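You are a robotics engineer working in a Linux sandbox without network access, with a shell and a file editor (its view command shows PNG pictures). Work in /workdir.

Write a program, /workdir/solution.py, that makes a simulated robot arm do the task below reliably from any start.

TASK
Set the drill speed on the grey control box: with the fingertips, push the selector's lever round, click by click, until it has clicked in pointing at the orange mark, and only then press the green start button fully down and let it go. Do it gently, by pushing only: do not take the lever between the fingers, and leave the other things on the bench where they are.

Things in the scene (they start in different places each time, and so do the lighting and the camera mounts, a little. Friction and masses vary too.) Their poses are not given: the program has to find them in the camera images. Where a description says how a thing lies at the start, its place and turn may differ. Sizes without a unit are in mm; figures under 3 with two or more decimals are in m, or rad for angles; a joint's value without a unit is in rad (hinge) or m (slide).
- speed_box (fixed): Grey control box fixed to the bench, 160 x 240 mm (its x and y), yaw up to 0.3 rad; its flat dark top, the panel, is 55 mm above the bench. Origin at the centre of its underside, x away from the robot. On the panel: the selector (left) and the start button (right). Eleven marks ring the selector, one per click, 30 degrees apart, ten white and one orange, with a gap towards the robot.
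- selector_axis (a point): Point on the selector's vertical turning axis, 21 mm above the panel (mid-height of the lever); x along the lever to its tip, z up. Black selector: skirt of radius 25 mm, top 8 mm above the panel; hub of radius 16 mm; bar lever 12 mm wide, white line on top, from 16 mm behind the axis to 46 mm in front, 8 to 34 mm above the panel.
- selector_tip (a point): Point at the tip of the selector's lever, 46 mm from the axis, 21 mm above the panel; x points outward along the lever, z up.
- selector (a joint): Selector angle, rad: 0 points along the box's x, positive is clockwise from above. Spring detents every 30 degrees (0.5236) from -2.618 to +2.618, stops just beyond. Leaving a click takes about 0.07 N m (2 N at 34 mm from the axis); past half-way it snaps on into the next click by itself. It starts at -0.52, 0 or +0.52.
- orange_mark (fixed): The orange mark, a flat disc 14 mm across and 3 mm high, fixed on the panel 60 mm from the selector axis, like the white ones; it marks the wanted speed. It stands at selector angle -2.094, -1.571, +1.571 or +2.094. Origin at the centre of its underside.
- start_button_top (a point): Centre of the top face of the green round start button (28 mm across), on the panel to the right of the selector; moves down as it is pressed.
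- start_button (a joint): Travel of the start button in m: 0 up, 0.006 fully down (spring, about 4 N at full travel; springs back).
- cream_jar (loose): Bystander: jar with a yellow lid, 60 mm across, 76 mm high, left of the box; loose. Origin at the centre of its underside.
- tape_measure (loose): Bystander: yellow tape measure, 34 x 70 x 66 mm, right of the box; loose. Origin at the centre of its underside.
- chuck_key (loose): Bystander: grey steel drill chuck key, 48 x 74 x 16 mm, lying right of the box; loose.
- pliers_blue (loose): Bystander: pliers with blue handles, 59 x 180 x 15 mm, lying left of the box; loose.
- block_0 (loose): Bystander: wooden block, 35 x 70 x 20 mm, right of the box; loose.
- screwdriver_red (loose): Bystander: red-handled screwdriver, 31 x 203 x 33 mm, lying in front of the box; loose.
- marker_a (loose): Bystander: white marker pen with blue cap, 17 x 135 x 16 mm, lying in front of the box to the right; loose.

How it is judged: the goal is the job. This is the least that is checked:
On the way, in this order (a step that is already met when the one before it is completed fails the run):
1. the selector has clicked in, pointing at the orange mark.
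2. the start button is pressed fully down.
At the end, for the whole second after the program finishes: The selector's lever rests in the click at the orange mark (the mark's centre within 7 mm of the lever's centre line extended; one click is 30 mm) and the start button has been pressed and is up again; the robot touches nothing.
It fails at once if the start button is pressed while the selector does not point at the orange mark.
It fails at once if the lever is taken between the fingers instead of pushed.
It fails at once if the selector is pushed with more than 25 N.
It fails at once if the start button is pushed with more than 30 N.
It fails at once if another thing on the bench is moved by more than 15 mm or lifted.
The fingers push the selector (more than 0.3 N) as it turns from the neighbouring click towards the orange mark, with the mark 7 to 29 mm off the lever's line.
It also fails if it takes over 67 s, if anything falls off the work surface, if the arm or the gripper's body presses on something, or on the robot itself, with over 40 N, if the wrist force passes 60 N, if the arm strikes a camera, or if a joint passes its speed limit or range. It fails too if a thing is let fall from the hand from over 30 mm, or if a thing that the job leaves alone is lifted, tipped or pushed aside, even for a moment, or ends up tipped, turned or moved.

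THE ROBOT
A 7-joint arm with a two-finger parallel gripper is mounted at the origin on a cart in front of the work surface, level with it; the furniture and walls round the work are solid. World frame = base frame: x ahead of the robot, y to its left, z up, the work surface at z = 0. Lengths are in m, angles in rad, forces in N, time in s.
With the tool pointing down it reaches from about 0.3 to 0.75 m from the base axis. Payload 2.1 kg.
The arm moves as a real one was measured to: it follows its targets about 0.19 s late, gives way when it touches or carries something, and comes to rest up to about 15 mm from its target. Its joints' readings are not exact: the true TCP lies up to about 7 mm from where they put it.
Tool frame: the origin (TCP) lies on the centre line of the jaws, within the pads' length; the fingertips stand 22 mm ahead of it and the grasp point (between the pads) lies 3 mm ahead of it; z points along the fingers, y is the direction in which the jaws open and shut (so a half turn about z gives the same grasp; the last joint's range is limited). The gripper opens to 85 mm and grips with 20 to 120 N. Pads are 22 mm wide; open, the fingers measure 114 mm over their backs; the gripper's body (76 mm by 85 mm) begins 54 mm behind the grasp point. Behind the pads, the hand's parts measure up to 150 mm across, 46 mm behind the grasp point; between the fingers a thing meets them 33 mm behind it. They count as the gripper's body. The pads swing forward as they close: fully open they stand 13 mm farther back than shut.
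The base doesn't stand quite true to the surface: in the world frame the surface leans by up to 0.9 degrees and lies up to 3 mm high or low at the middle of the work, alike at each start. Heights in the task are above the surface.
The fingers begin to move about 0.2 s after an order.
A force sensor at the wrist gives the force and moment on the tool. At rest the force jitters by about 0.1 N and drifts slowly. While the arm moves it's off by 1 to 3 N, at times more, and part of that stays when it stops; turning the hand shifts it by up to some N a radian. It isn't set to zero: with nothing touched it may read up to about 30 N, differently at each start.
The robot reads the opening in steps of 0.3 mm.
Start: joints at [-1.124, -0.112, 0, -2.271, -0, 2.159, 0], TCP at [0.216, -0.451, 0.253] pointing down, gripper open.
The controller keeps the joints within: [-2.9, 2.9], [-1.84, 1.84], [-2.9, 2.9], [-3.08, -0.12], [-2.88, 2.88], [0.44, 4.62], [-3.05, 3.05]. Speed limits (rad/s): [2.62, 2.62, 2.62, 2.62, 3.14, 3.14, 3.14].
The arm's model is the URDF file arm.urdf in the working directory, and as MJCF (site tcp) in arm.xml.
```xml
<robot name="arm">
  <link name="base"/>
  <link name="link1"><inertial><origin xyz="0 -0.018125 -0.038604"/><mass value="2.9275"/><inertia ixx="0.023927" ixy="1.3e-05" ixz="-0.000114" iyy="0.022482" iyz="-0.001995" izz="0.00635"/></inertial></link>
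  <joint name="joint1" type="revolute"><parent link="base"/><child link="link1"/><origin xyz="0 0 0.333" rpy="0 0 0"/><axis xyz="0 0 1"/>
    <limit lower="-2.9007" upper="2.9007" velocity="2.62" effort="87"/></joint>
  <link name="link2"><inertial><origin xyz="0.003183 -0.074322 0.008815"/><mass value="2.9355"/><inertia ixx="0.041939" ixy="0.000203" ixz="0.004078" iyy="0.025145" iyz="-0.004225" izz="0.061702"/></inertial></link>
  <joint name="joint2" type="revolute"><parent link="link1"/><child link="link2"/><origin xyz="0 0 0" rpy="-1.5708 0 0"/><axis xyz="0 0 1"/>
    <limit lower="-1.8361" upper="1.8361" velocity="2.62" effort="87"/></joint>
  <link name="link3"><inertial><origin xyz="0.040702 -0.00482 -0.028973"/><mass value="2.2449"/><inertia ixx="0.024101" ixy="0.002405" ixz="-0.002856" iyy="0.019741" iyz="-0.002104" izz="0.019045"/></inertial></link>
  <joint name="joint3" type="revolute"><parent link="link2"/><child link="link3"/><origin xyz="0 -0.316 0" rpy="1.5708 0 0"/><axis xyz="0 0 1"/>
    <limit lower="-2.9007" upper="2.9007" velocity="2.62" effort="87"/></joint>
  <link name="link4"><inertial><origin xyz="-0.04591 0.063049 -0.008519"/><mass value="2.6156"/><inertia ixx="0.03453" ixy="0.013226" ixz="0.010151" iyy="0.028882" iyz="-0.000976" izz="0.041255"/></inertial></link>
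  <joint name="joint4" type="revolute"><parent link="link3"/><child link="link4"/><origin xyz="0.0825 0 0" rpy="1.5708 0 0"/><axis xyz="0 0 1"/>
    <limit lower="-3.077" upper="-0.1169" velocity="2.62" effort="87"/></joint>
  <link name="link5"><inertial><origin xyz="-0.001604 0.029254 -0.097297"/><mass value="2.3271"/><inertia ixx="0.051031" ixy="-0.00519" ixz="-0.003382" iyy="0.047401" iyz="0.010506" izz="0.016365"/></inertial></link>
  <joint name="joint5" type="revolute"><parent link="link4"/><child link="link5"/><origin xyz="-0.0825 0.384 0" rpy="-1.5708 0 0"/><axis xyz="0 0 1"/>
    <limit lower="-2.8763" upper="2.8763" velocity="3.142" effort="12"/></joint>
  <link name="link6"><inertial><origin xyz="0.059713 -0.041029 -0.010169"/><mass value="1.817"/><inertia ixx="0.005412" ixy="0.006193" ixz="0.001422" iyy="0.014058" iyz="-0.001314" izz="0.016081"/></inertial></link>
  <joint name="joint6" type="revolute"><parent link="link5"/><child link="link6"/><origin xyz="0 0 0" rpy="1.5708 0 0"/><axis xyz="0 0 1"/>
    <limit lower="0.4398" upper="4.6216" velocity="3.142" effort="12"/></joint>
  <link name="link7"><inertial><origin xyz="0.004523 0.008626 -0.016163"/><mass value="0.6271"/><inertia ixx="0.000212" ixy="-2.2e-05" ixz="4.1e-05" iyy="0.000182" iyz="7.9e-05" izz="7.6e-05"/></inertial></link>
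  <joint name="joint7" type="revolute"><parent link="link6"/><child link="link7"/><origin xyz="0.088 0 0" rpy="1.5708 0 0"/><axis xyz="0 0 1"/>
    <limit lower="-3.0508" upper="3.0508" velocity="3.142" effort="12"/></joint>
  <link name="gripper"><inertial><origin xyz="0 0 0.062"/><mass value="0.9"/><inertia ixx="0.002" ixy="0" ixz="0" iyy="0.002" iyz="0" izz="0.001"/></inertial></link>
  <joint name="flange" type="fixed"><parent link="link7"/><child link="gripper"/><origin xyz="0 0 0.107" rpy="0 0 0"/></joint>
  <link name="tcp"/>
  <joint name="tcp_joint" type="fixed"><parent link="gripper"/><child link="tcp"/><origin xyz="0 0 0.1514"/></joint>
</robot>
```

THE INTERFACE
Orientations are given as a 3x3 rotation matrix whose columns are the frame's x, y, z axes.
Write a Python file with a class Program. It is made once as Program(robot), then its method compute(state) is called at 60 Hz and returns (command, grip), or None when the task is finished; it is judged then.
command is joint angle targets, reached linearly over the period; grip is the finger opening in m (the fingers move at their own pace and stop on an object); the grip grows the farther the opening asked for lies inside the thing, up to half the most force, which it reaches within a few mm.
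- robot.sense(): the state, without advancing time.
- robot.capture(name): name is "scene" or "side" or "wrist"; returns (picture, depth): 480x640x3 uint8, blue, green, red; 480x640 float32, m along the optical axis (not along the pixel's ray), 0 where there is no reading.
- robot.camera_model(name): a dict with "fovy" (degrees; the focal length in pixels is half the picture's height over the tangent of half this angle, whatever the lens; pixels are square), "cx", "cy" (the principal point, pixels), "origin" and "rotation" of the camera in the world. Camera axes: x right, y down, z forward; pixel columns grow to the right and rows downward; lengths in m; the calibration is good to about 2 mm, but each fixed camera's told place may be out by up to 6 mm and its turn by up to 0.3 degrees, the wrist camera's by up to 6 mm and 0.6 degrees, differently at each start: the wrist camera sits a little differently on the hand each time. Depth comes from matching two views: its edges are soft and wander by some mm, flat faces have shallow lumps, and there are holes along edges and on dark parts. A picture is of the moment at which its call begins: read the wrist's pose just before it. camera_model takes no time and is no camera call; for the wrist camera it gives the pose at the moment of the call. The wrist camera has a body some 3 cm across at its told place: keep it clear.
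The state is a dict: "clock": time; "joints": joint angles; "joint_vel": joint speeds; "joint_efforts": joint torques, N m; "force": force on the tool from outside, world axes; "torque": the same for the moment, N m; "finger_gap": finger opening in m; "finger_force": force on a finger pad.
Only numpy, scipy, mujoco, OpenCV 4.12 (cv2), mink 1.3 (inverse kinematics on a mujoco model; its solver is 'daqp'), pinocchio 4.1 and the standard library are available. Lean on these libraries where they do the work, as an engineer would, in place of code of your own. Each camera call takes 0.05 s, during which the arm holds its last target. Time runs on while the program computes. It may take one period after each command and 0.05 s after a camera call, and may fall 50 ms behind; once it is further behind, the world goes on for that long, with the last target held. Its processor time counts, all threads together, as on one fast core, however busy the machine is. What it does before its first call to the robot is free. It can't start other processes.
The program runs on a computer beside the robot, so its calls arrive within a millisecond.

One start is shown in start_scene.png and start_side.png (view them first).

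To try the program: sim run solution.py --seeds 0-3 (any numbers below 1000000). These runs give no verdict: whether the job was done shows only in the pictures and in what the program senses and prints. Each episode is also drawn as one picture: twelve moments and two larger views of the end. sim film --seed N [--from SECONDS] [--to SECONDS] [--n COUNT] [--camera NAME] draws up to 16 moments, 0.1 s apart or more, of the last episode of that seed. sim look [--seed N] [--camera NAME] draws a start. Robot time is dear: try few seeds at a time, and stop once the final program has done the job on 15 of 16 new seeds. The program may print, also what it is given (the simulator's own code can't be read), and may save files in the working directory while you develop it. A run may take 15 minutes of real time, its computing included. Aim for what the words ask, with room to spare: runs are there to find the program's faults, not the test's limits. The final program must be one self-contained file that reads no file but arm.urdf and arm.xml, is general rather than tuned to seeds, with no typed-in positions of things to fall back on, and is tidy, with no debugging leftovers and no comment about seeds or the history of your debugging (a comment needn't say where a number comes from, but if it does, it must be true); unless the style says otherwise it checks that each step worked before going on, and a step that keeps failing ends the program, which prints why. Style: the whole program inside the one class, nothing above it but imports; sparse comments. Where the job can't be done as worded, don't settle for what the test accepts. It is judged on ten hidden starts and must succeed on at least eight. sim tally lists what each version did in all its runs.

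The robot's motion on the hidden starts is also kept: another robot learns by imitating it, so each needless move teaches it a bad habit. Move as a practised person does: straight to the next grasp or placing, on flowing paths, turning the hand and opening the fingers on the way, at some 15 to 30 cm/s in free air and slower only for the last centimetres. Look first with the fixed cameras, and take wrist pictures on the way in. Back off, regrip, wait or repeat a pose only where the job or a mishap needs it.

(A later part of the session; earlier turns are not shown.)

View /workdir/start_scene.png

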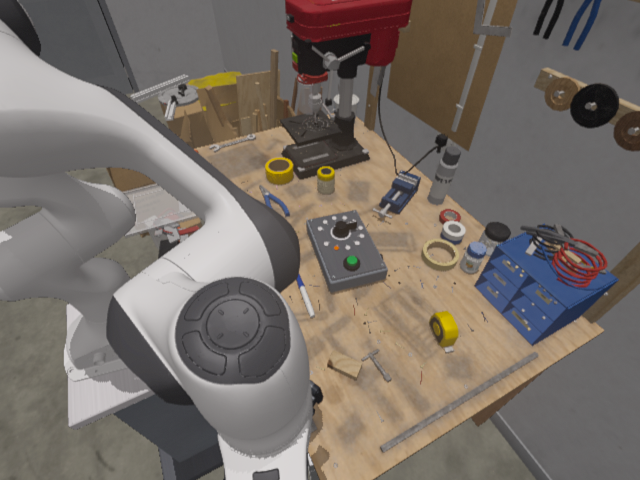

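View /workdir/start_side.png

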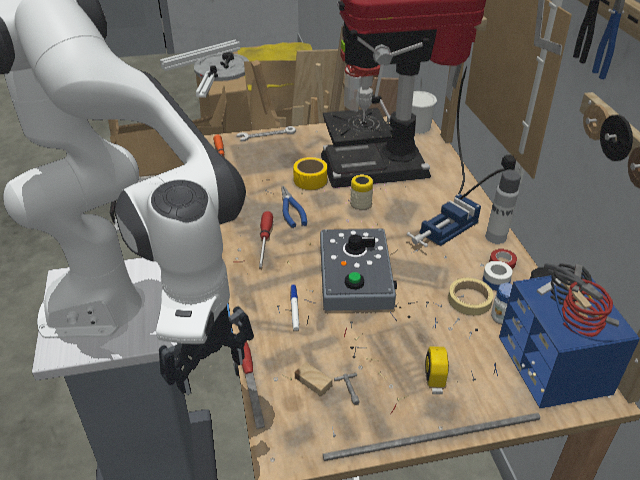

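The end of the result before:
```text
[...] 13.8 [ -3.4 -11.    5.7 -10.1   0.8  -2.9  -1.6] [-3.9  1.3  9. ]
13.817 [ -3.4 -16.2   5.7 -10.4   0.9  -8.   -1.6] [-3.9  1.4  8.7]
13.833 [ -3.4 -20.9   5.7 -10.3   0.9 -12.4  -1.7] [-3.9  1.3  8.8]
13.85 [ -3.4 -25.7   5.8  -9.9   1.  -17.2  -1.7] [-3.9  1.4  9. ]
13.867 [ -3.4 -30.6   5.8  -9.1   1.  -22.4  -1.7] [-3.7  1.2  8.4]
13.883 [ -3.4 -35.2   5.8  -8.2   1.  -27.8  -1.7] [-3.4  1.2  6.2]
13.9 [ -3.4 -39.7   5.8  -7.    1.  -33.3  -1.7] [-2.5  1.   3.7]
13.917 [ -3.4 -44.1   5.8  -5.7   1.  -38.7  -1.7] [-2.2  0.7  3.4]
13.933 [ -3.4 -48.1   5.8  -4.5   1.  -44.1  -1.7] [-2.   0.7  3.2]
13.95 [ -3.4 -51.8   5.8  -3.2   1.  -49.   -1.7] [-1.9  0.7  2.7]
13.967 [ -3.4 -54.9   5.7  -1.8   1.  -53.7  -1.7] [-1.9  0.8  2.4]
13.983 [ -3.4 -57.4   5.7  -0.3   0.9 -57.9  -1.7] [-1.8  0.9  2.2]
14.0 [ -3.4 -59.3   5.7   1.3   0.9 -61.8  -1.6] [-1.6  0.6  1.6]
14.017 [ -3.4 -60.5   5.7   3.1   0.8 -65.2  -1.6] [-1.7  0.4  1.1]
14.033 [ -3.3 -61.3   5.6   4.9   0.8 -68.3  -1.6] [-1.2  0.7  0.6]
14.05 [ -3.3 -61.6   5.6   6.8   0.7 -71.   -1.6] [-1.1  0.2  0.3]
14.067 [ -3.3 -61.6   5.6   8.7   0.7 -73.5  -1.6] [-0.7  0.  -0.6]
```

```bash
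cd /workdir; sed -i 's/= 7.0, 14.0/= 7.0, 10.0/' solution.py; cat solution.py; awk 'length>120' solution.py; sim run solution.py --seeds 500-507 | grep -v drawn
```

```text
from collections import deque

import cv2
import mink
import mujoco
import numpy as np


class Program:
    """Push the selector round to the orange mark with shut fingers, then press start.

    A pose is (x, y, z, yaw) of the point between the fingertips, hand pointing down.
    Places on the panel are complex numbers x + iy; angles run anticlockwise from world x.
    """

    DT = 1 / 60
    BLEND_TICKS, DELAY_TICKS = 27, 6
    TRIM_GAIN, TRIM_LIMIT = 1.5, 0.04

    # The arm's springs, dampers and friction, fitted to logs of its motion.
    JOINT_STIFFNESS = np.array([39, 30, 49, 25, 34, 25, 10])
    JOINT_DAMPING = np.array([4, 6, 5, 5, 3, 2, 1])
    JOINT_FRICTION = np.array([0.85, 1.05, 0.6, 0.7, 0.35, 0.7, 0.35])
    HAND_STIFFNESS = np.repeat([450, 17], 3)
    HAND_DAMPING = np.repeat([41, 2.2], 3)

    FAST, MEDIUM, SLOW, CREEP = 0.27, 0.17, 0.07, 0.025
    YAW_RATE, TURN_RATE = 1.5, 0.9
    TRIES = 3

    TIP_AHEAD, PAD_HALF_WIDTH, FINGERS_HALF_THICKNESS = 0.022, 0.011, 0.013
    TIP_UNSEEN = 0.003  # how much farther the pads reach than the depth picture shows
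    CLICK, IN_CLICK = np.pi / 6, 0.14
    RING_RADIUS, MARK_HEIGHT = 0.060, 0.003
    LEVER_HALF_WIDTH, LEVER_TOP = 0.006, 0.034
    BUTTON_RADIUS, BUTTON_TRAVEL = 0.014, 0.006

    VIEW_HEIGHT, CLEAR_HEIGHT, PUSH_HEIGHT = 0.120, 0.055, 0.018
    PUSH_RADIUS = 0.036
    RUN_UP, STOP_SHORT, STAND_OFF = 0.30, 0.07, 0.18
    PRESS_FORCE, BLOCKED_FORCE = 7.0, 10.0

    def __init__(self, robot):
        cv2.setNumThreads(1)
        self.robot = robot
        model = mujoco.MjModel.from_xml_path("arm.xml")
        self.planned = mink.Configuration(model)
        self.measured = mink.Configuration(model)
        self.hand_task = mink.FrameTask("tcp", "site", position_cost=1.0, orientation_cost=0.5)
        self.elbow_task = mink.PostureTask(model, cost=[0, 0, 0.05, 0, 0, 0, 0])
        self.limits = [mink.ConfigurationLimit(model),
                       mink.VelocityLimit(model, {f"joint{i}": 2.0 for i in range(1, 8)})]
        self.blend = np.hanning(self.BLEND_TICKS + 2)[1:-1]
        self.blend /= self.blend.sum()

        self.axis = self.panel = self.mark = self.lever = self.button = None
        self.camera_shift = np.zeros(3)
        self.in_contact = False

        self.read(robot.sense())
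        self.elbow_task.set_target(self.state["joints"])
        self.halt()
        self.force_zero = self.state["force"].copy()
        self.script = self.job()

    def compute(self, state):
        elapsed = state["clock"] - self.state["clock"]
        self.read(state)
        # Periods lost to a camera call are made up, so that the path keeps its pace.
        ticks = int(np.clip(round(elapsed / self.DT), 1, 5))
        try:
            for _ in range(ticks):
                next(self.script)
        except StopIteration:
            return None
        return self.servo(ticks * self.DT), 0.0

    # The job

    def job(self):
        try:
            self.survey()
            yield from self.approach()
            yield from self.set_selector()
            yield from self.start_drill()
            print("Done: selector at the orange mark, start button pressed and released.")
        except InterruptedError:
            yield from self.back_off()
            print("Stopped: the way to the selector is blocked.")
        except RuntimeError as problem:
            yield from self.wait(0.5)
            print(f"Stopped: {problem}.")

    def survey(self):
        for camera in ("side", "scene", "side", "scene"):
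            self.look(camera)
            if self.mark is not None and self.lever is not None:
                return
        if self.axis is None:
            raise RuntimeError("the fixed cameras do not show the control box")

    def approach(self):
        yield from self.go(self.entry_pose(self.VIEW_HEIGHT), self.FAST)
        self.look("wrist")
        yield from self.go(self.entry_pose(self.CLEAR_HEIGHT), self.MEDIUM)
        yield from self.inspect_selector()

    def set_selector(self):
        for _ in range(self.TRIES):
            try:
                yield from self.push_lever()
            except InterruptedError:
                yield from self.back_off()
            yield from self.inspect_selector()
            if self.turn_direction() == 0:
                return
        raise RuntimeError("the lever will not click in at the orange mark")

    def push_lever(self):
        side = self.turn_direction()
        if side == 0:
            return
        start, end = self.entry_angle(), self.mark - side * self.STOP_SHORT
        yield from self.go(self.entry_pose(self.CLEAR_HEIGHT), self.MEDIUM)
        yield from self.go(self.entry_pose(self.PUSH_HEIGHT), self.SLOW)
        for angle in np.linspace(start, end, int(abs(end - start) / self.TURN_RATE / self.DT)):
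            yield from self.step(self.push_pose(angle, side, self.PUSH_HEIGHT))
        yield from self.wait(0.2)
        yield from self.go(self.push_pose(self.mark - side * self.STAND_OFF, side, self.CLEAR_HEIGHT), self.MEDIUM)
        yield from self.wait(0.15)

    def start_drill(self):
        for _ in range(self.TRIES):
            try:
                if (yield from self.press_button()):
                    return
            except InterruptedError:
                yield from self.back_off()
                yield from self.inspect_selector()
                yield from self.set_selector()
        raise RuntimeError("the start button will not go fully down and come up again")

    def press_button(self):
        """True if the button met its stop and now stands a full stroke above it."""
        (x, y, top), yaw = self.button, self.lead[3]
        yield from self.go([x, y, self.panel + self.CLEAR_HEIGHT, yaw], self.MEDIUM)
        yield from self.go([x, y, top + 0.002, yaw], self.SLOW)
        self.in_contact = True
        while self.load[2] < self.PRESS_FORCE and self.lead[2] > top - 0.035:
            yield from self.step(self.lead - [0, 0, self.CREEP * self.DT, 0])
        firm = self.load[2] >= self.PRESS_FORCE
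        yield from self.wait(0.1)
        bottom = self.pose[2]
        yield from self.go([x, y, top + 0.05, yaw], self.MEDIUM)
        yield from self.wait(0.6)
        self.in_contact = False
        self.look("wrist")
        return firm and abs(self.button[2] - bottom - self.BUTTON_TRAVEL) < 0.004

    def inspect_selector(self):
        for _ in range(self.TRIES):
            if self.look("wrist") and self.mark is not None:
                return
            yield from self.go(self.entry_pose(self.VIEW_HEIGHT), self.MEDIUM)
            yield from self.wait(0.4)
        raise RuntimeError("the wrist camera does not show the lever and the orange mark")

    def back_off(self):
        print("The fingers met something firm; backing off.")
        self.halt()
        self.in_contact = True
        height = max(self.pose[2], self.panel + self.VIEW_HEIGHT)
        yield from self.go([*self.pose[:2], height, self.pose[3]], self.SLOW)
        yield from self.wait(0.6)
        self.force_zero = self.state["force"].copy()
        self.in_contact = False

    def turn_direction(self):
        if self.mark is None or self.lever is None or abs(self.mark - self.lever) < self.IN_CLICK:
            return 0
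        return np.sign(self.mark - self.lever)

    def entry_angle(self):
        if self.lever is None:
            return np.angle(self.axis)
        return self.lever - self.turn_direction() * self.RUN_UP

    def entry_pose(self, height):
        return self.push_pose(self.entry_angle(), self.turn_direction(), height)

    def push_pose(self, angle, side, height):
        """The pose in which the back of a finger lies flat on a lever standing at this angle."""
        behind = side * (self.LEVER_HALF_WIDTH + self.FINGERS_HALF_THICKNESS)
        place = self.axis + complex(self.PUSH_RADIUS, -behind) * np.exp(1j * angle)
        return np.array([place.real, place.imag, self.panel + height, angle])

    # Motion: a lead point runs along the path and the target is its moving average.

    def go(self, goal, speed):
        start, way = self.lead, np.asarray(goal) - self.lead
        duration = max(np.linalg.norm(way[:3]) / speed, abs(way[3]) / self.YAW_RATE)
        for share in np.linspace(0, 1, int(np.ceil(duration / self.DT)) + 1)[1:]:
            yield from self.step(start + share * way)

    def wait(self, duration):
        for _ in range(round(duration / self.DT)):
            yield from self.step(self.lead)

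    def step(self, pose):
        self.lead = pose
        self.leads.append(pose)
        x, y, z, yaw = self.blend @ np.array(self.leads)
        self.hand_task.set_target(mink.SE3.from_rotation_and_translation(
            mink.SO3.from_rpy_radians(np.pi, 0.0, yaw), np.array([x, y, z + self.TIP_AHEAD])))
        velocity = mink.solve_ik(self.planned, [self.hand_task, self.elbow_task], self.DT, "daqp",
                                 damping=1e-6, limits=self.limits)
        self.planned.integrate_inplace(velocity, self.DT)
        self.plan.append(self.planned.q)
        yield
        if not self.in_contact and np.linalg.norm(self.load) > self.BLOCKED_FORCE:
            raise InterruptedError

    def halt(self):
        self.lead = self.pose
        self.leads = deque([self.pose] * self.BLEND_TICKS, self.BLEND_TICKS)
        self.planned.update(self.state["joints"])
        self.plan = deque([self.planned.q] * (self.DELAY_TICKS + 1), self.DELAY_TICKS + 1)
        self.trim = np.zeros(7)

    @property
    def load(self):
        return self.state["force"] - self.force_zero

    def read(self, state):
        self.state = state
        self.measured.update(state["joints"])
        hand = self.measured.get_transform_frame_to_world("tcp", "site")
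        self.hand = hand.rotation().as_matrix()
        tip = hand.translation() + self.TIP_AHEAD * self.hand[:, 2]
        self.pose = np.append(tip, np.arctan2(self.hand[1, 0], self.hand[0, 0]))

    def servo(self, dt):
        """Joint targets, led ahead of the plan by as much as the soft arm would fall behind."""
        if not self.in_contact:
            self.trim += self.TRIM_GAIN * (self.plan[0] - self.state["joints"]) * dt
            self.trim = np.clip(self.trim, -self.TRIM_LIMIT, self.TRIM_LIMIT)
            self.force_zero += self.load * dt / 2.0
        earliest, earlier, joints = self.plan[-5], self.plan[-3], self.plan[-1]
        velocity = (joints - earlier) / (2 * self.DT)
        acceleration = (joints - 2 * earlier + earliest) / (2 * self.DT) ** 2
        jacobian = self.planned.get_frame_jacobian("gripper", "body")
        stiffness = np.diag(self.JOINT_STIFFNESS) + jacobian.T * self.HAND_STIFFNESS @ jacobian
        damping = np.diag(self.JOINT_DAMPING) + jacobian.T * self.HAND_DAMPING @ jacobian
        torque = (self.planned.get_inertia_matrix() @ acceleration + damping @ velocity
                  + self.JOINT_FRICTION * np.tanh(velocity / 0.01))
        return joints + self.trim + np.linalg.solve(stiffness, torque)

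    # Vision

    def look(self, name):
        """Take a picture and update what it shows; true if that includes the lever."""
        close_up = name == "wrist"
        camera, hsv, points = self.take_picture(name)
        button = self.find_button(hsv, points, close_up)
        if button is not None:
            self.button = button
        if self.button is None:
            return False
        centre, reach = (complex(*self.button[:2]), 0.20) if self.axis is None else (self.axis, 0.09)

        stride = 3 if close_up else 1
        sample = points.reshape(-1, 3)[::stride]
        sample = sample[abs(sample[:, 2] - self.button[2]) < 0.04]
        x, y, z = ((sample - self.pose[:3]) @ self.hand).T
        sample = sample[(abs(x) > 0.015) | (abs(y) > 0.017) | (z > 0.003)]  # not the fingers
        places, heights = sample[:, 0] + 1j * sample[:, 1], sample[:, 2]
        around = (abs(places - centre) < 0.06) & (heights < self.button[2] - 0.008)
        if around.sum() < 50:
            return False
        panel = np.median(heights[around])

        ring = self.find_ring(camera, hsv, points, centre, reach, panel)
        if ring is None:
            return False
        axis, mark = ring
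        if button is None and self.axis is not None:
            moved = axis - self.axis
            self.button = self.button + [moved.real, moved.imag, panel - self.panel]
        self.axis, self.panel = axis, panel
        if mark is not None:
            self.mark = mark

        distance = np.linalg.norm(camera["origin"] - [axis.real, axis.imag, panel + self.LEVER_TOP])
        lever = self.find_lever(places - axis, heights - panel, stride * (distance / camera["matrix"][0, 0]) ** 2)
        if lever is None:
            return False
        self.lever = self.find_white_line(camera, hsv, lever) if close_up else lever
        return True

    def take_picture(self, name):
        """The camera's model, its picture as HSV and each pixel's place in the world (NaN if unknown)."""
        camera = dict(self.robot.camera_model(name))
        picture, depth = self.robot.capture(name)
        focal = depth.shape[0] / 2 / np.tan(np.radians(camera["fovy"]) / 2)
        camera["matrix"] = np.array([[focal, 0, camera["cx"]], [0, focal, camera["cy"]], [0, 0, 1]])
        rows, columns = np.indices(depth.shape, np.float32)
        depth = np.where(depth > 0, depth, np.float32(np.nan))
        to_world = np.column_stack([camera["rotation"] @ np.linalg.inv(camera["matrix"]), camera["origin"]])
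        points = cv2.transform(cv2.merge([columns * depth, rows * depth, depth]), to_world)
        if name == "wrist":
            self.calibrate_on_fingertips(points)
            shift = self.hand @ self.camera_shift
            camera["origin"] = camera["origin"] + shift
            points += shift
        return camera, cv2.cvtColor(picture, cv2.COLOR_BGR2HSV), points

    def calibrate_on_fingertips(self, points):
        """Find the wrist camera's mounting error from where it sees the shut fingertips."""
        if self.state["finger_gap"] > 0.002 or self.pose[2] < self.panel + self.CLEAR_HEIGHT:
            return
        local = (points[points.shape[0] // 2:].reshape(-1, 3) - self.pose[:3]) @ self.hand
        x, y, z = local[(local[:, 2] > -0.03) & (local[:, 2] < 0.012) & (abs(local[:, 1]) < 0.025)].T
        fingers = (z > -0.022) & (z < -0.010) & (abs(x) < 0.02)
        if fingers.sum() < 200:
            return
        middle = np.percentile(y[fingers], [3, 97]).mean()
        pads = abs(y - middle) < 0.005
        if (pads & fingers).sum() < 50:
            return
        face = np.percentile(x[pads & fingers], 50, method="nearest")
        end = np.percentile(z[pads & (abs(x - face) < 0.0015)], 99) + self.TIP_UNSEEN
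        shift = -np.array([face + self.PAD_HALF_WIDTH, middle, end])
        if np.linalg.norm(shift) < 0.012:
            self.camera_shift = shift

    def find_button(self, hsv, points, close_up):
        """The centre of the green button's top; from close up, only if the whole disc is in view."""
        green = cv2.inRange(hsv, (50, 100, 35), (90, 255, 255))
        _, labels, stats, _ = cv2.connectedComponentsWithStats(green)
        for label in 1 + np.argsort(-stats[1:, cv2.CC_STAT_AREA])[:6]:
            blob = points[labels == label]
            blob = blob[np.isfinite(blob[:, 2])]
            if len(blob) < 30:
                continue
            height = np.percentile(blob[:, 2], 70)
            top = blob[abs(blob[:, 2] - height) < (0.003 if close_up else 0.010)]
            if len(top) < 20 or not 0.05 < height < 0.11:
                continue
            spread = 2 * np.sqrt(np.linalg.eigvalsh(np.cov(top[:, :2].T)))
            if not close_up or np.all(abs(spread - self.BUTTON_RADIUS) < 0.002):
                return np.append(top[:, :2].mean(axis=0), height)
        return None

    def find_ring(self, camera, hsv, points, centre, reach, panel):
        """The axis and the orange mark's angle (if seen), from a 1 mm grid laid on the panel."""
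        size = round(2000 * reach)
        corner = centre - reach * (1 + 1j)
        origin = np.array([corner.real, corner.imag, panel + self.MARK_HEIGHT]) - camera["origin"]
        to_picture = camera["matrix"] @ camera["rotation"].T @ np.column_stack([[1e-3, 0, 0], [0, 1e-3, 0], origin])

        def top_view(image, interpolation):
            return cv2.warpPerspective(image, to_picture, (size, size), flags=interpolation | cv2.WARP_INVERSE_MAP)

        colour = top_view(hsv, cv2.INTER_LINEAR)
        on_panel = abs(top_view(points[..., 2], cv2.INTER_NEAREST) - panel) < 0.012
        radius = np.hypot(*np.mgrid[-11:12, -11:12])
        disc, rim = radius <= 6.5, (radius >= 8) & (radius <= 11)
        contrast = cv2.filter2D(np.log(colour[..., 2] + np.float32(10)), -1, disc / disc.sum() - rim / rim.sum())
        peaks = (contrast == cv2.dilate(contrast, np.ones((15, 15)))) & (contrast > 0.25) & on_panel
        rows, columns = np.nonzero(peaks)
        spots = corner + (columns + 1j * rows) / 1000

        # Each pair of neighbouring spots proposes a ring; the one that explains most spots wins.
        slots = np.exp(1j * self.CLICK * np.arange(12))
        chords = spots[None, :] - spots[:, None]
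        best = np.zeros((len(spots), 12), bool)
        for i, j in np.argwhere(abs(abs(chords) - self.RING_RADIUS * abs(slots[1] - 1)) < 0.004):
            spoke = self.RING_RADIUS * np.exp(1j * np.angle(chords[i, j] / (slots[1] - 1)))
            match = abs(spots[:, None] - (spots[i] + spoke * (slots - 1))) < 0.005
            if match.sum() > best.sum():
                best = match
        if best.sum() < 5:
            return None
        found, slot = np.nonzero(best)
        fit = np.column_stack([np.ones(len(slot)), slots[slot]])
        axis, spoke = np.linalg.lstsq(fit, spots[found], rcond=None)[0]
        marks = (axis + spoke * slots - corner) * 1000
        rows, columns = np.clip(np.round([marks.imag, marks.real]).astype(int), 0, size - 1)
        hue, saturation, value = cv2.medianBlur(colour, 5)[rows, columns].T
        orange = slots[(hue > 4) & (hue < 32) & (saturation > 150) & (value > 90)]
        return axis, np.angle(spoke * orange[0]) if len(orange) == 1 else None

    def find_lever(self, offsets, heights, point_area):
        """The lever's angle, from the points at its height that lie outside the hub."""
        near = (abs(offsets) > 0.024) & (abs(offsets) < 0.048) & (heights > 0.022) & (heights < 0.039)
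        if near.sum() < 12:
            return None
        bar = offsets[near & (heights > np.median(heights[near]) - 0.002)]
        angles = np.radians(np.arange(-180, 180, 3))
        along = bar[None, :] * np.exp(-1j * angles)[:, None]
        inside = (along.real > 0) & (abs(along.imag) < self.LEVER_HALF_WIDTH + 0.002)
        best = inside[inside.sum(axis=1).argmax()]
        if best.mean() < 0.5 or best.sum() * point_area < 30e-6:
            return None
        return np.angle(bar[best].mean())

    def find_white_line(self, camera, hsv, guess):
        """The angle of the line on the lever's top, or the guess if no line stands out near it."""
        angles = guess + np.radians(np.arange(-12, 12.1, 0.5))
        strip = np.linspace(0.020, 0.040, 11) + 1j * np.array([[0], [-0.0035], [0.0035]])
        places = self.axis + np.exp(1j * angles)[:, None, None] * strip
        points = np.stack([places.real, places.imag, np.full(places.shape, self.panel + self.LEVER_TOP)], axis=-1)
        pixels = (points - camera["origin"]) @ camera["rotation"] @ camera["matrix"].T
        pixels = (pixels[..., :2] / pixels[..., 2:]).astype(np.float32).reshape(len(angles), -1, 2)
        value = cv2.remap(hsv, pixels, None, cv2.INTER_LINEAR)[..., 2].reshape(places.shape).astype(float)
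        contrast = np.median(value[:, 0] - value[:, 1:].max(axis=1), axis=1)
        return angles[contrast > 0.7 * contrast.max()].mean() if contrast.max() > 30 else guess
seed 500: ran (10.33 s)
  peaks (forces smoothed over 0.04 s; joint_speed as a share of its limit): {'wrist_N': 10.59, 'joint_speed': 0.28}
  printed:
    Done: selector at the orange mark, start button pressed and released.
seed 501: ran (10.43 s)
  peaks (forces smoothed over 0.04 s; joint_speed as a share of its limit): {'wrist_N': 9.64, 'joint_speed': 0.3}
  printed:
    Done: selector at the orange mark, start button pressed and released.
seed 502: ran (10.62 s)
  peaks (forces smoothed over 0.04 s; joint_speed as a share of its limit): {'wrist_N': 10.22, 'joint_speed': 0.29}
  printed:
    Done: selector at the orange mark, start button pressed and released.
seed 503: ran (9.6 s)
  peaks (forces smoothed over 0.04 s; joint_speed as a share of its limit): {'wrist_N': 10.49, 'joint_speed': 0.28}
  printed:
    Done: selector at the orange mark, start button pressed and released.
seed 504: ran (10.12 s)
  peaks (forces smoothed over 0.04 s; joint_speed as a share of its limit): {'wrist_N': 10.02, 'joint_speed': 0.28}
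  printed:
    Done: selector at the orange mark, start button pressed and released.
seed 505: ran (9.25 s)
  peaks (forces smoothed over 0.04 s; joint_speed as a share of its limit): {'wrist_N': 10.68, 'joint_speed': 0.28}
  printed:
    Done: selector at the orange mark, start button pressed and released.
seed 506: ran (9.9 s)
  peaks (forces smoothed over 0.04 s; joint_speed as a share of its limit): {'wrist_N': 11.61, 'joint_speed': 0.28}
  printed:
    Done: selector at the orange mark, start button pressed and released.
seed 507: ran (11.42 s)
  peaks (forces smoothed over 0.04 s; joint_speed as a share of its limit): {'wrist_N': 11.13, 'joint_speed': 0.28}
  printed:
    Done: selector at the orange mark, start button pressed and released.
8 run
```

```bash
cd /workdir; sim run solution.py --seeds 508-515 | grep -v 'drawn\|printed' | paste - - - | sed 's/peaks.*limit)://'; python - <<'E'
import cv2,glob,numpy as np
T=[]
for s in range(500,516):
    im=cv2.imread(sorted(glob.glob(f'pics/film_*_{s}.png'))[-1])
    w=cv2.resize(im[675:1125,75:525],(240,240)); d=im[820:1060,840:1080]
    T.append(cv2.putText(np.hstack([w,d]),str(s),(3,20),0,.7,(0,255,255),2))
cv2.imwrite('o.png',np.vstack([np.hstack(T[i:i+4]) for i in range(0,16,4)]))
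E
sim tally solution.py
```

View /workdir/o.png

```text
seed 508: ran (11.02 s)	   {'wrist_N': 10.23, 'joint_speed': 0.29}	    Done: selector at the orange mark, start button pressed and released.
seed 509: ran (10.45 s)	   {'wrist_N': 10.1, 'joint_speed': 0.28}	    Done: selector at the orange mark, start button pressed and released.
seed 510: ran (10.03 s)	   {'wrist_N': 9.9, 'joint_speed': 0.28}	    Done: selector at the orange mark, start button pressed and released.
seed 511: ran (9.08 s)	   {'wrist_N': 10.76, 'joint_speed': 0.28}	    Done: selector at the orange mark, start button pressed and released.
seed 512: ran (10.55 s)	   {'wrist_N': 11.41, 'joint_speed': 0.28}	    Done: selector at the orange mark, start button pressed and released.
seed 513: ran (10.68 s)	   {'wrist_N': 9.91, 'joint_speed': 0.28}	    Done: selector at the orange mark, start button pressed and released.
seed 514: ran (10.7 s)	   {'wrist_N': 11.25, 'joint_speed': 0.28}	    Done: selector at the orange mark, start button pressed and released.
seed 515: ran (10.45 s)	   {'wrist_N': 9.72, 'joint_speed': 0.28}	    Done: selector at the orange mark, start button pressed and released.
8 run		
version 1, cap.py: 16 runs, on seeds 0-3,10-21; peak wrist force 0 N, highest fall 0 mm, largest shift of a thing to be left alone 1 mm
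version 2, probe.py: 2 runs, on seeds 0-1; peak wrist force 1 N, highest fall 0 mm, largest shift of a thing to be left alone 1 mm
version 3, dbg.py: 2 runs, on seeds 0-1; peak wrist force 11 N, highest fall 0 mm, largest shift of a thing to be left alone 1 mm
version 4, dbg.py: 4 runs, on seeds 0-3; peak wrist force 11 N, highest fall 0 mm, largest shift of a thing to be left alone 1 mm
version 5, dbg.py: 6 runs, on seeds 10-15; peak wrist force 11 N, highest fall 0 mm, largest shift of a thing to be left alone 1 mm
version 6, dbg.py: 7 runs, on seeds 105,112,124,155,165,174,219; peak wrist force 12 N, highest fall 0 mm, largest shift of a thing to be left alone 1 mm
version 7, fault.py: 2 runs, on seeds 30-31; peak wrist force 17 N, highest fall 0 mm, largest shift of a thing to be left alone 1 mm
version 8, dbg.py: 4 runs, on seeds 32-35; peak wrist force 11 N, highest fall 0 mm, largest shift of a thing to be left alone 1 mm
version 9, solution.py as it stands: 16 runs, on seeds 500-515; peak wrist force 12 N, highest fall 0 mm, largest shift of a thing to be left alone 1 mm
```

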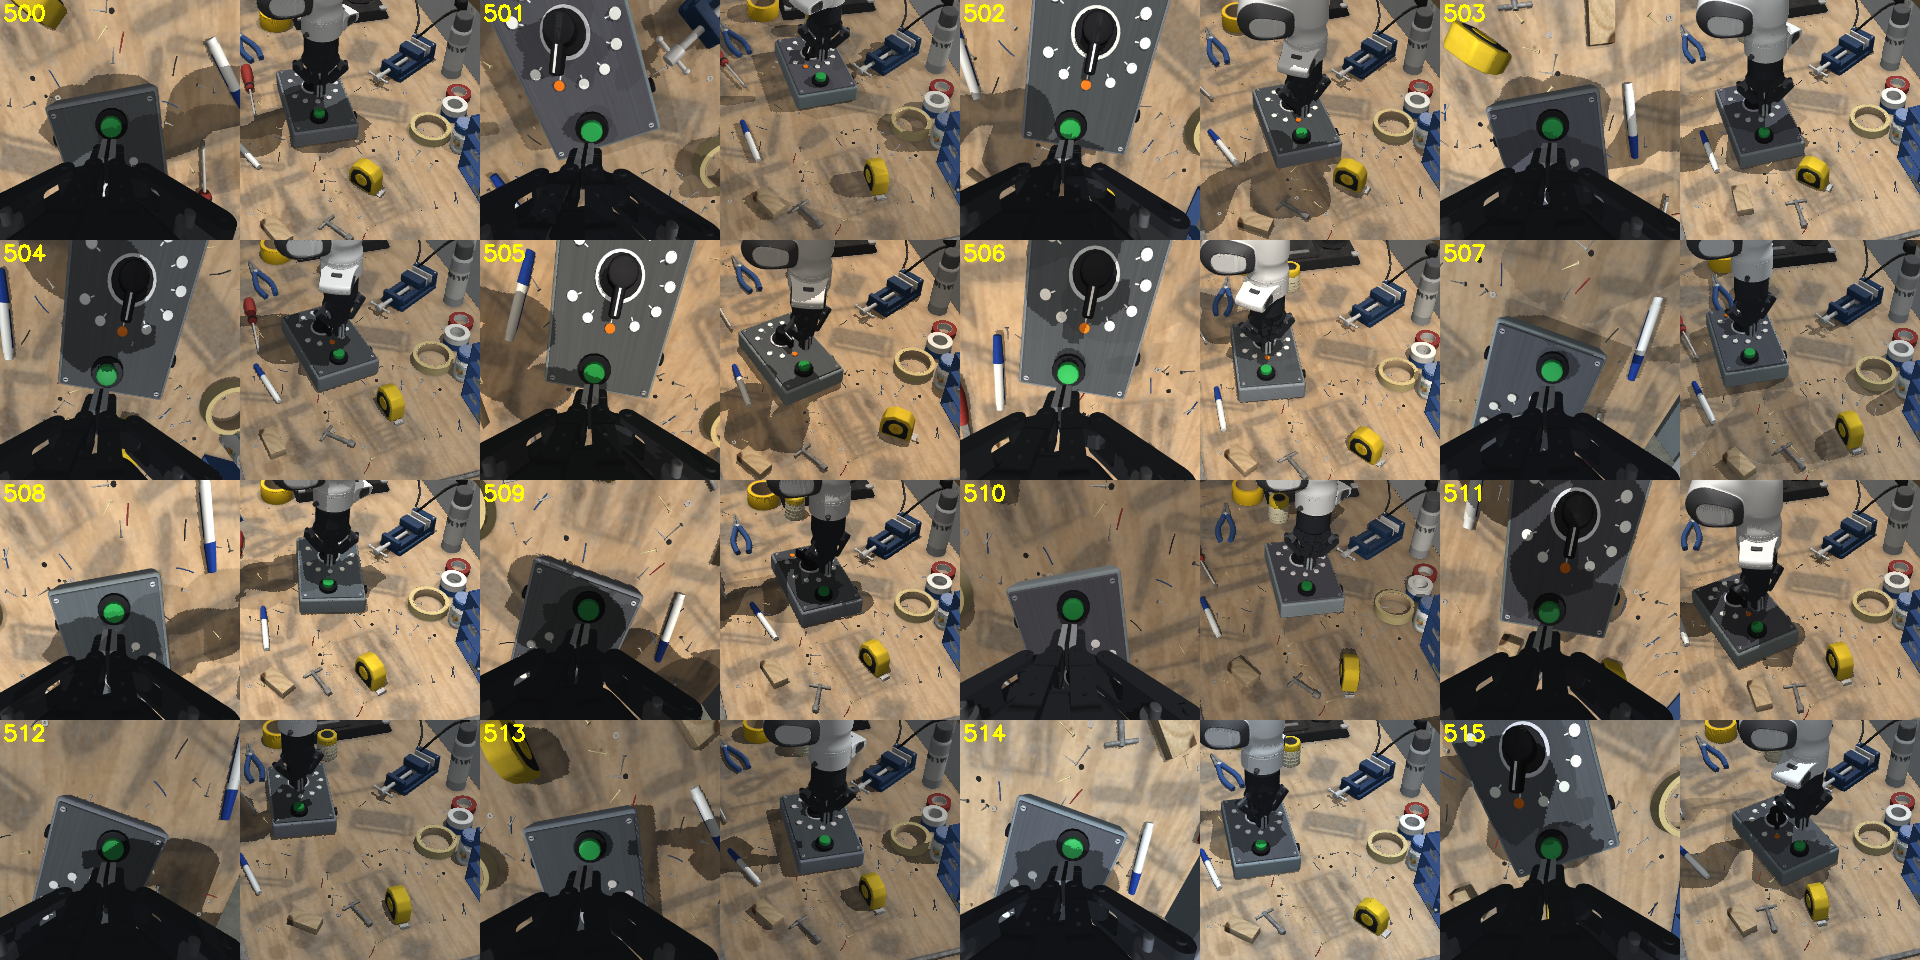

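```bash
cd /workdir; python - <<'E'
import subprocess,cv2,numpy as np
T=[]
for s,e in {500:10.33,503:9.6,507:11.42,508:11.02,509:10.45,510:10.03,512:10.55,513:10.68,514:10.7}.items():
    o=subprocess.run(f'sim film --seed {s} --from {e-4.4:.1f} --to {e-3.8:.1f} --n 4 --camera wrist',shell=True,capture_output=True,text=True).stdout
    im=cv2.imread(o.split()[-1]); T.append(cv2.putText(cv2.resize(im,(960,int(im.shape[0]*960/im.shape[1]))),str(s),(3,45),0,.7,(0,255,255),2))
T.append(T[0]*0)
cv2.imwrite('o.png',np.vstack([np.hstack(T[i:i+2]) for i in range(0,10,2)]))
E
```

View /workdir/o.png

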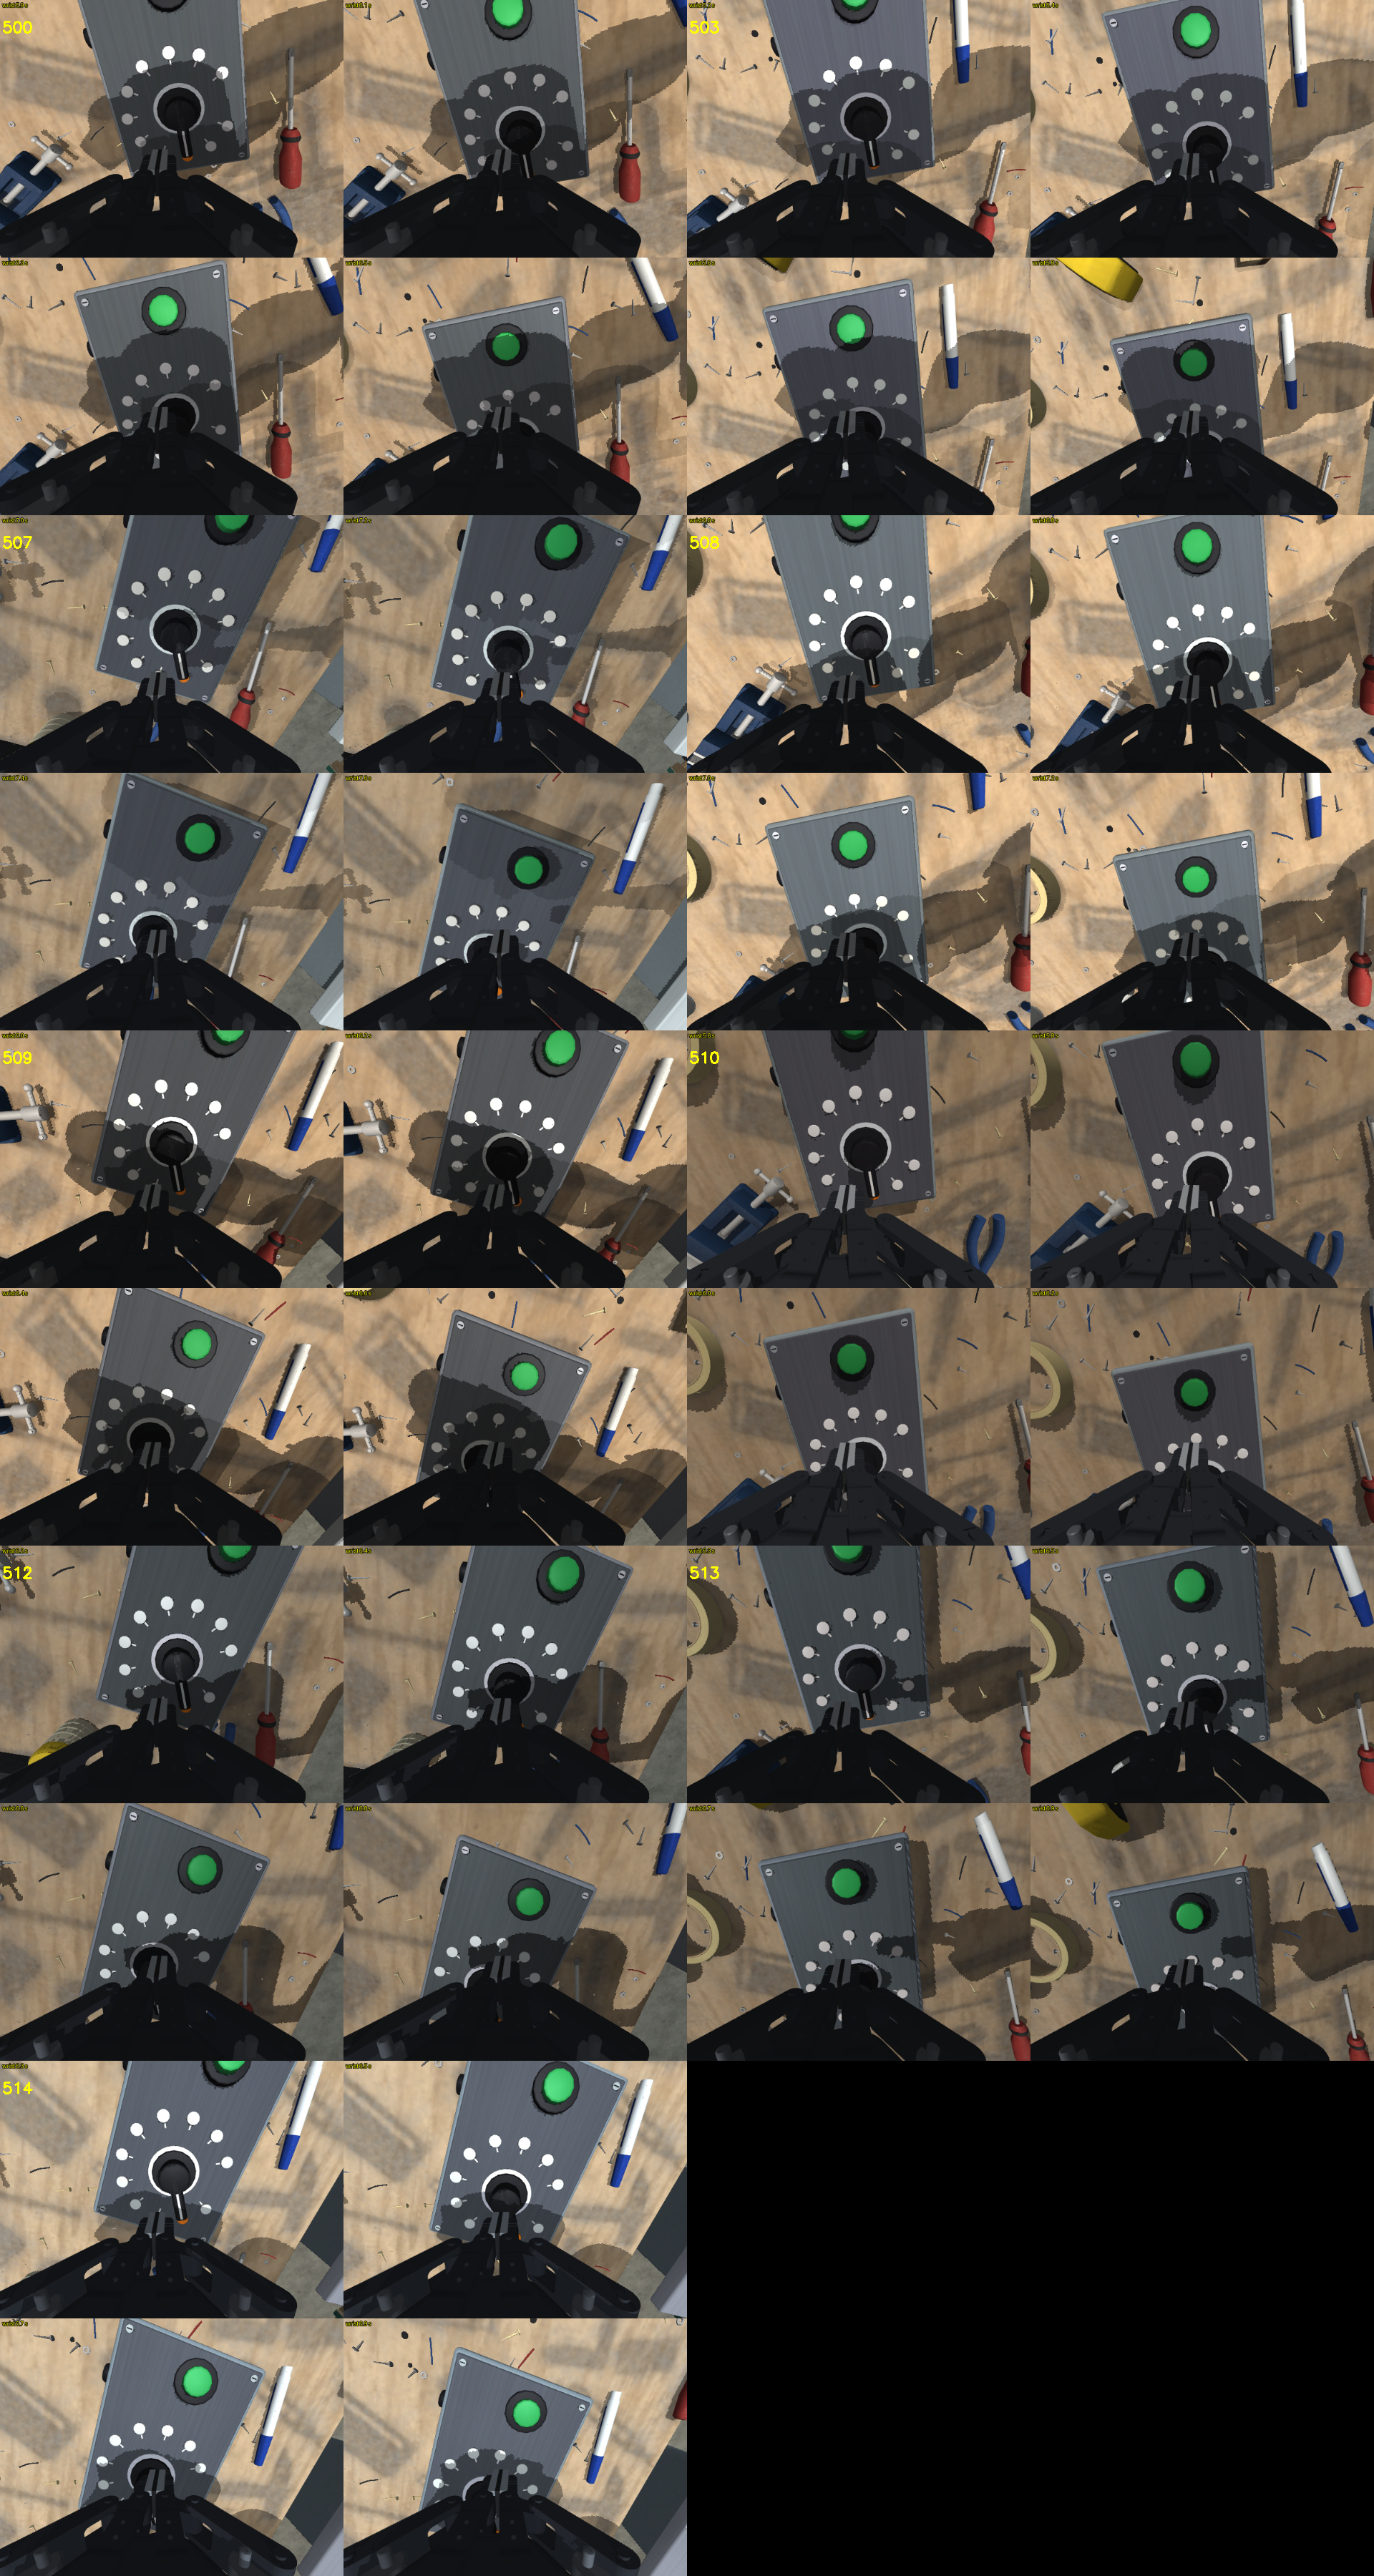

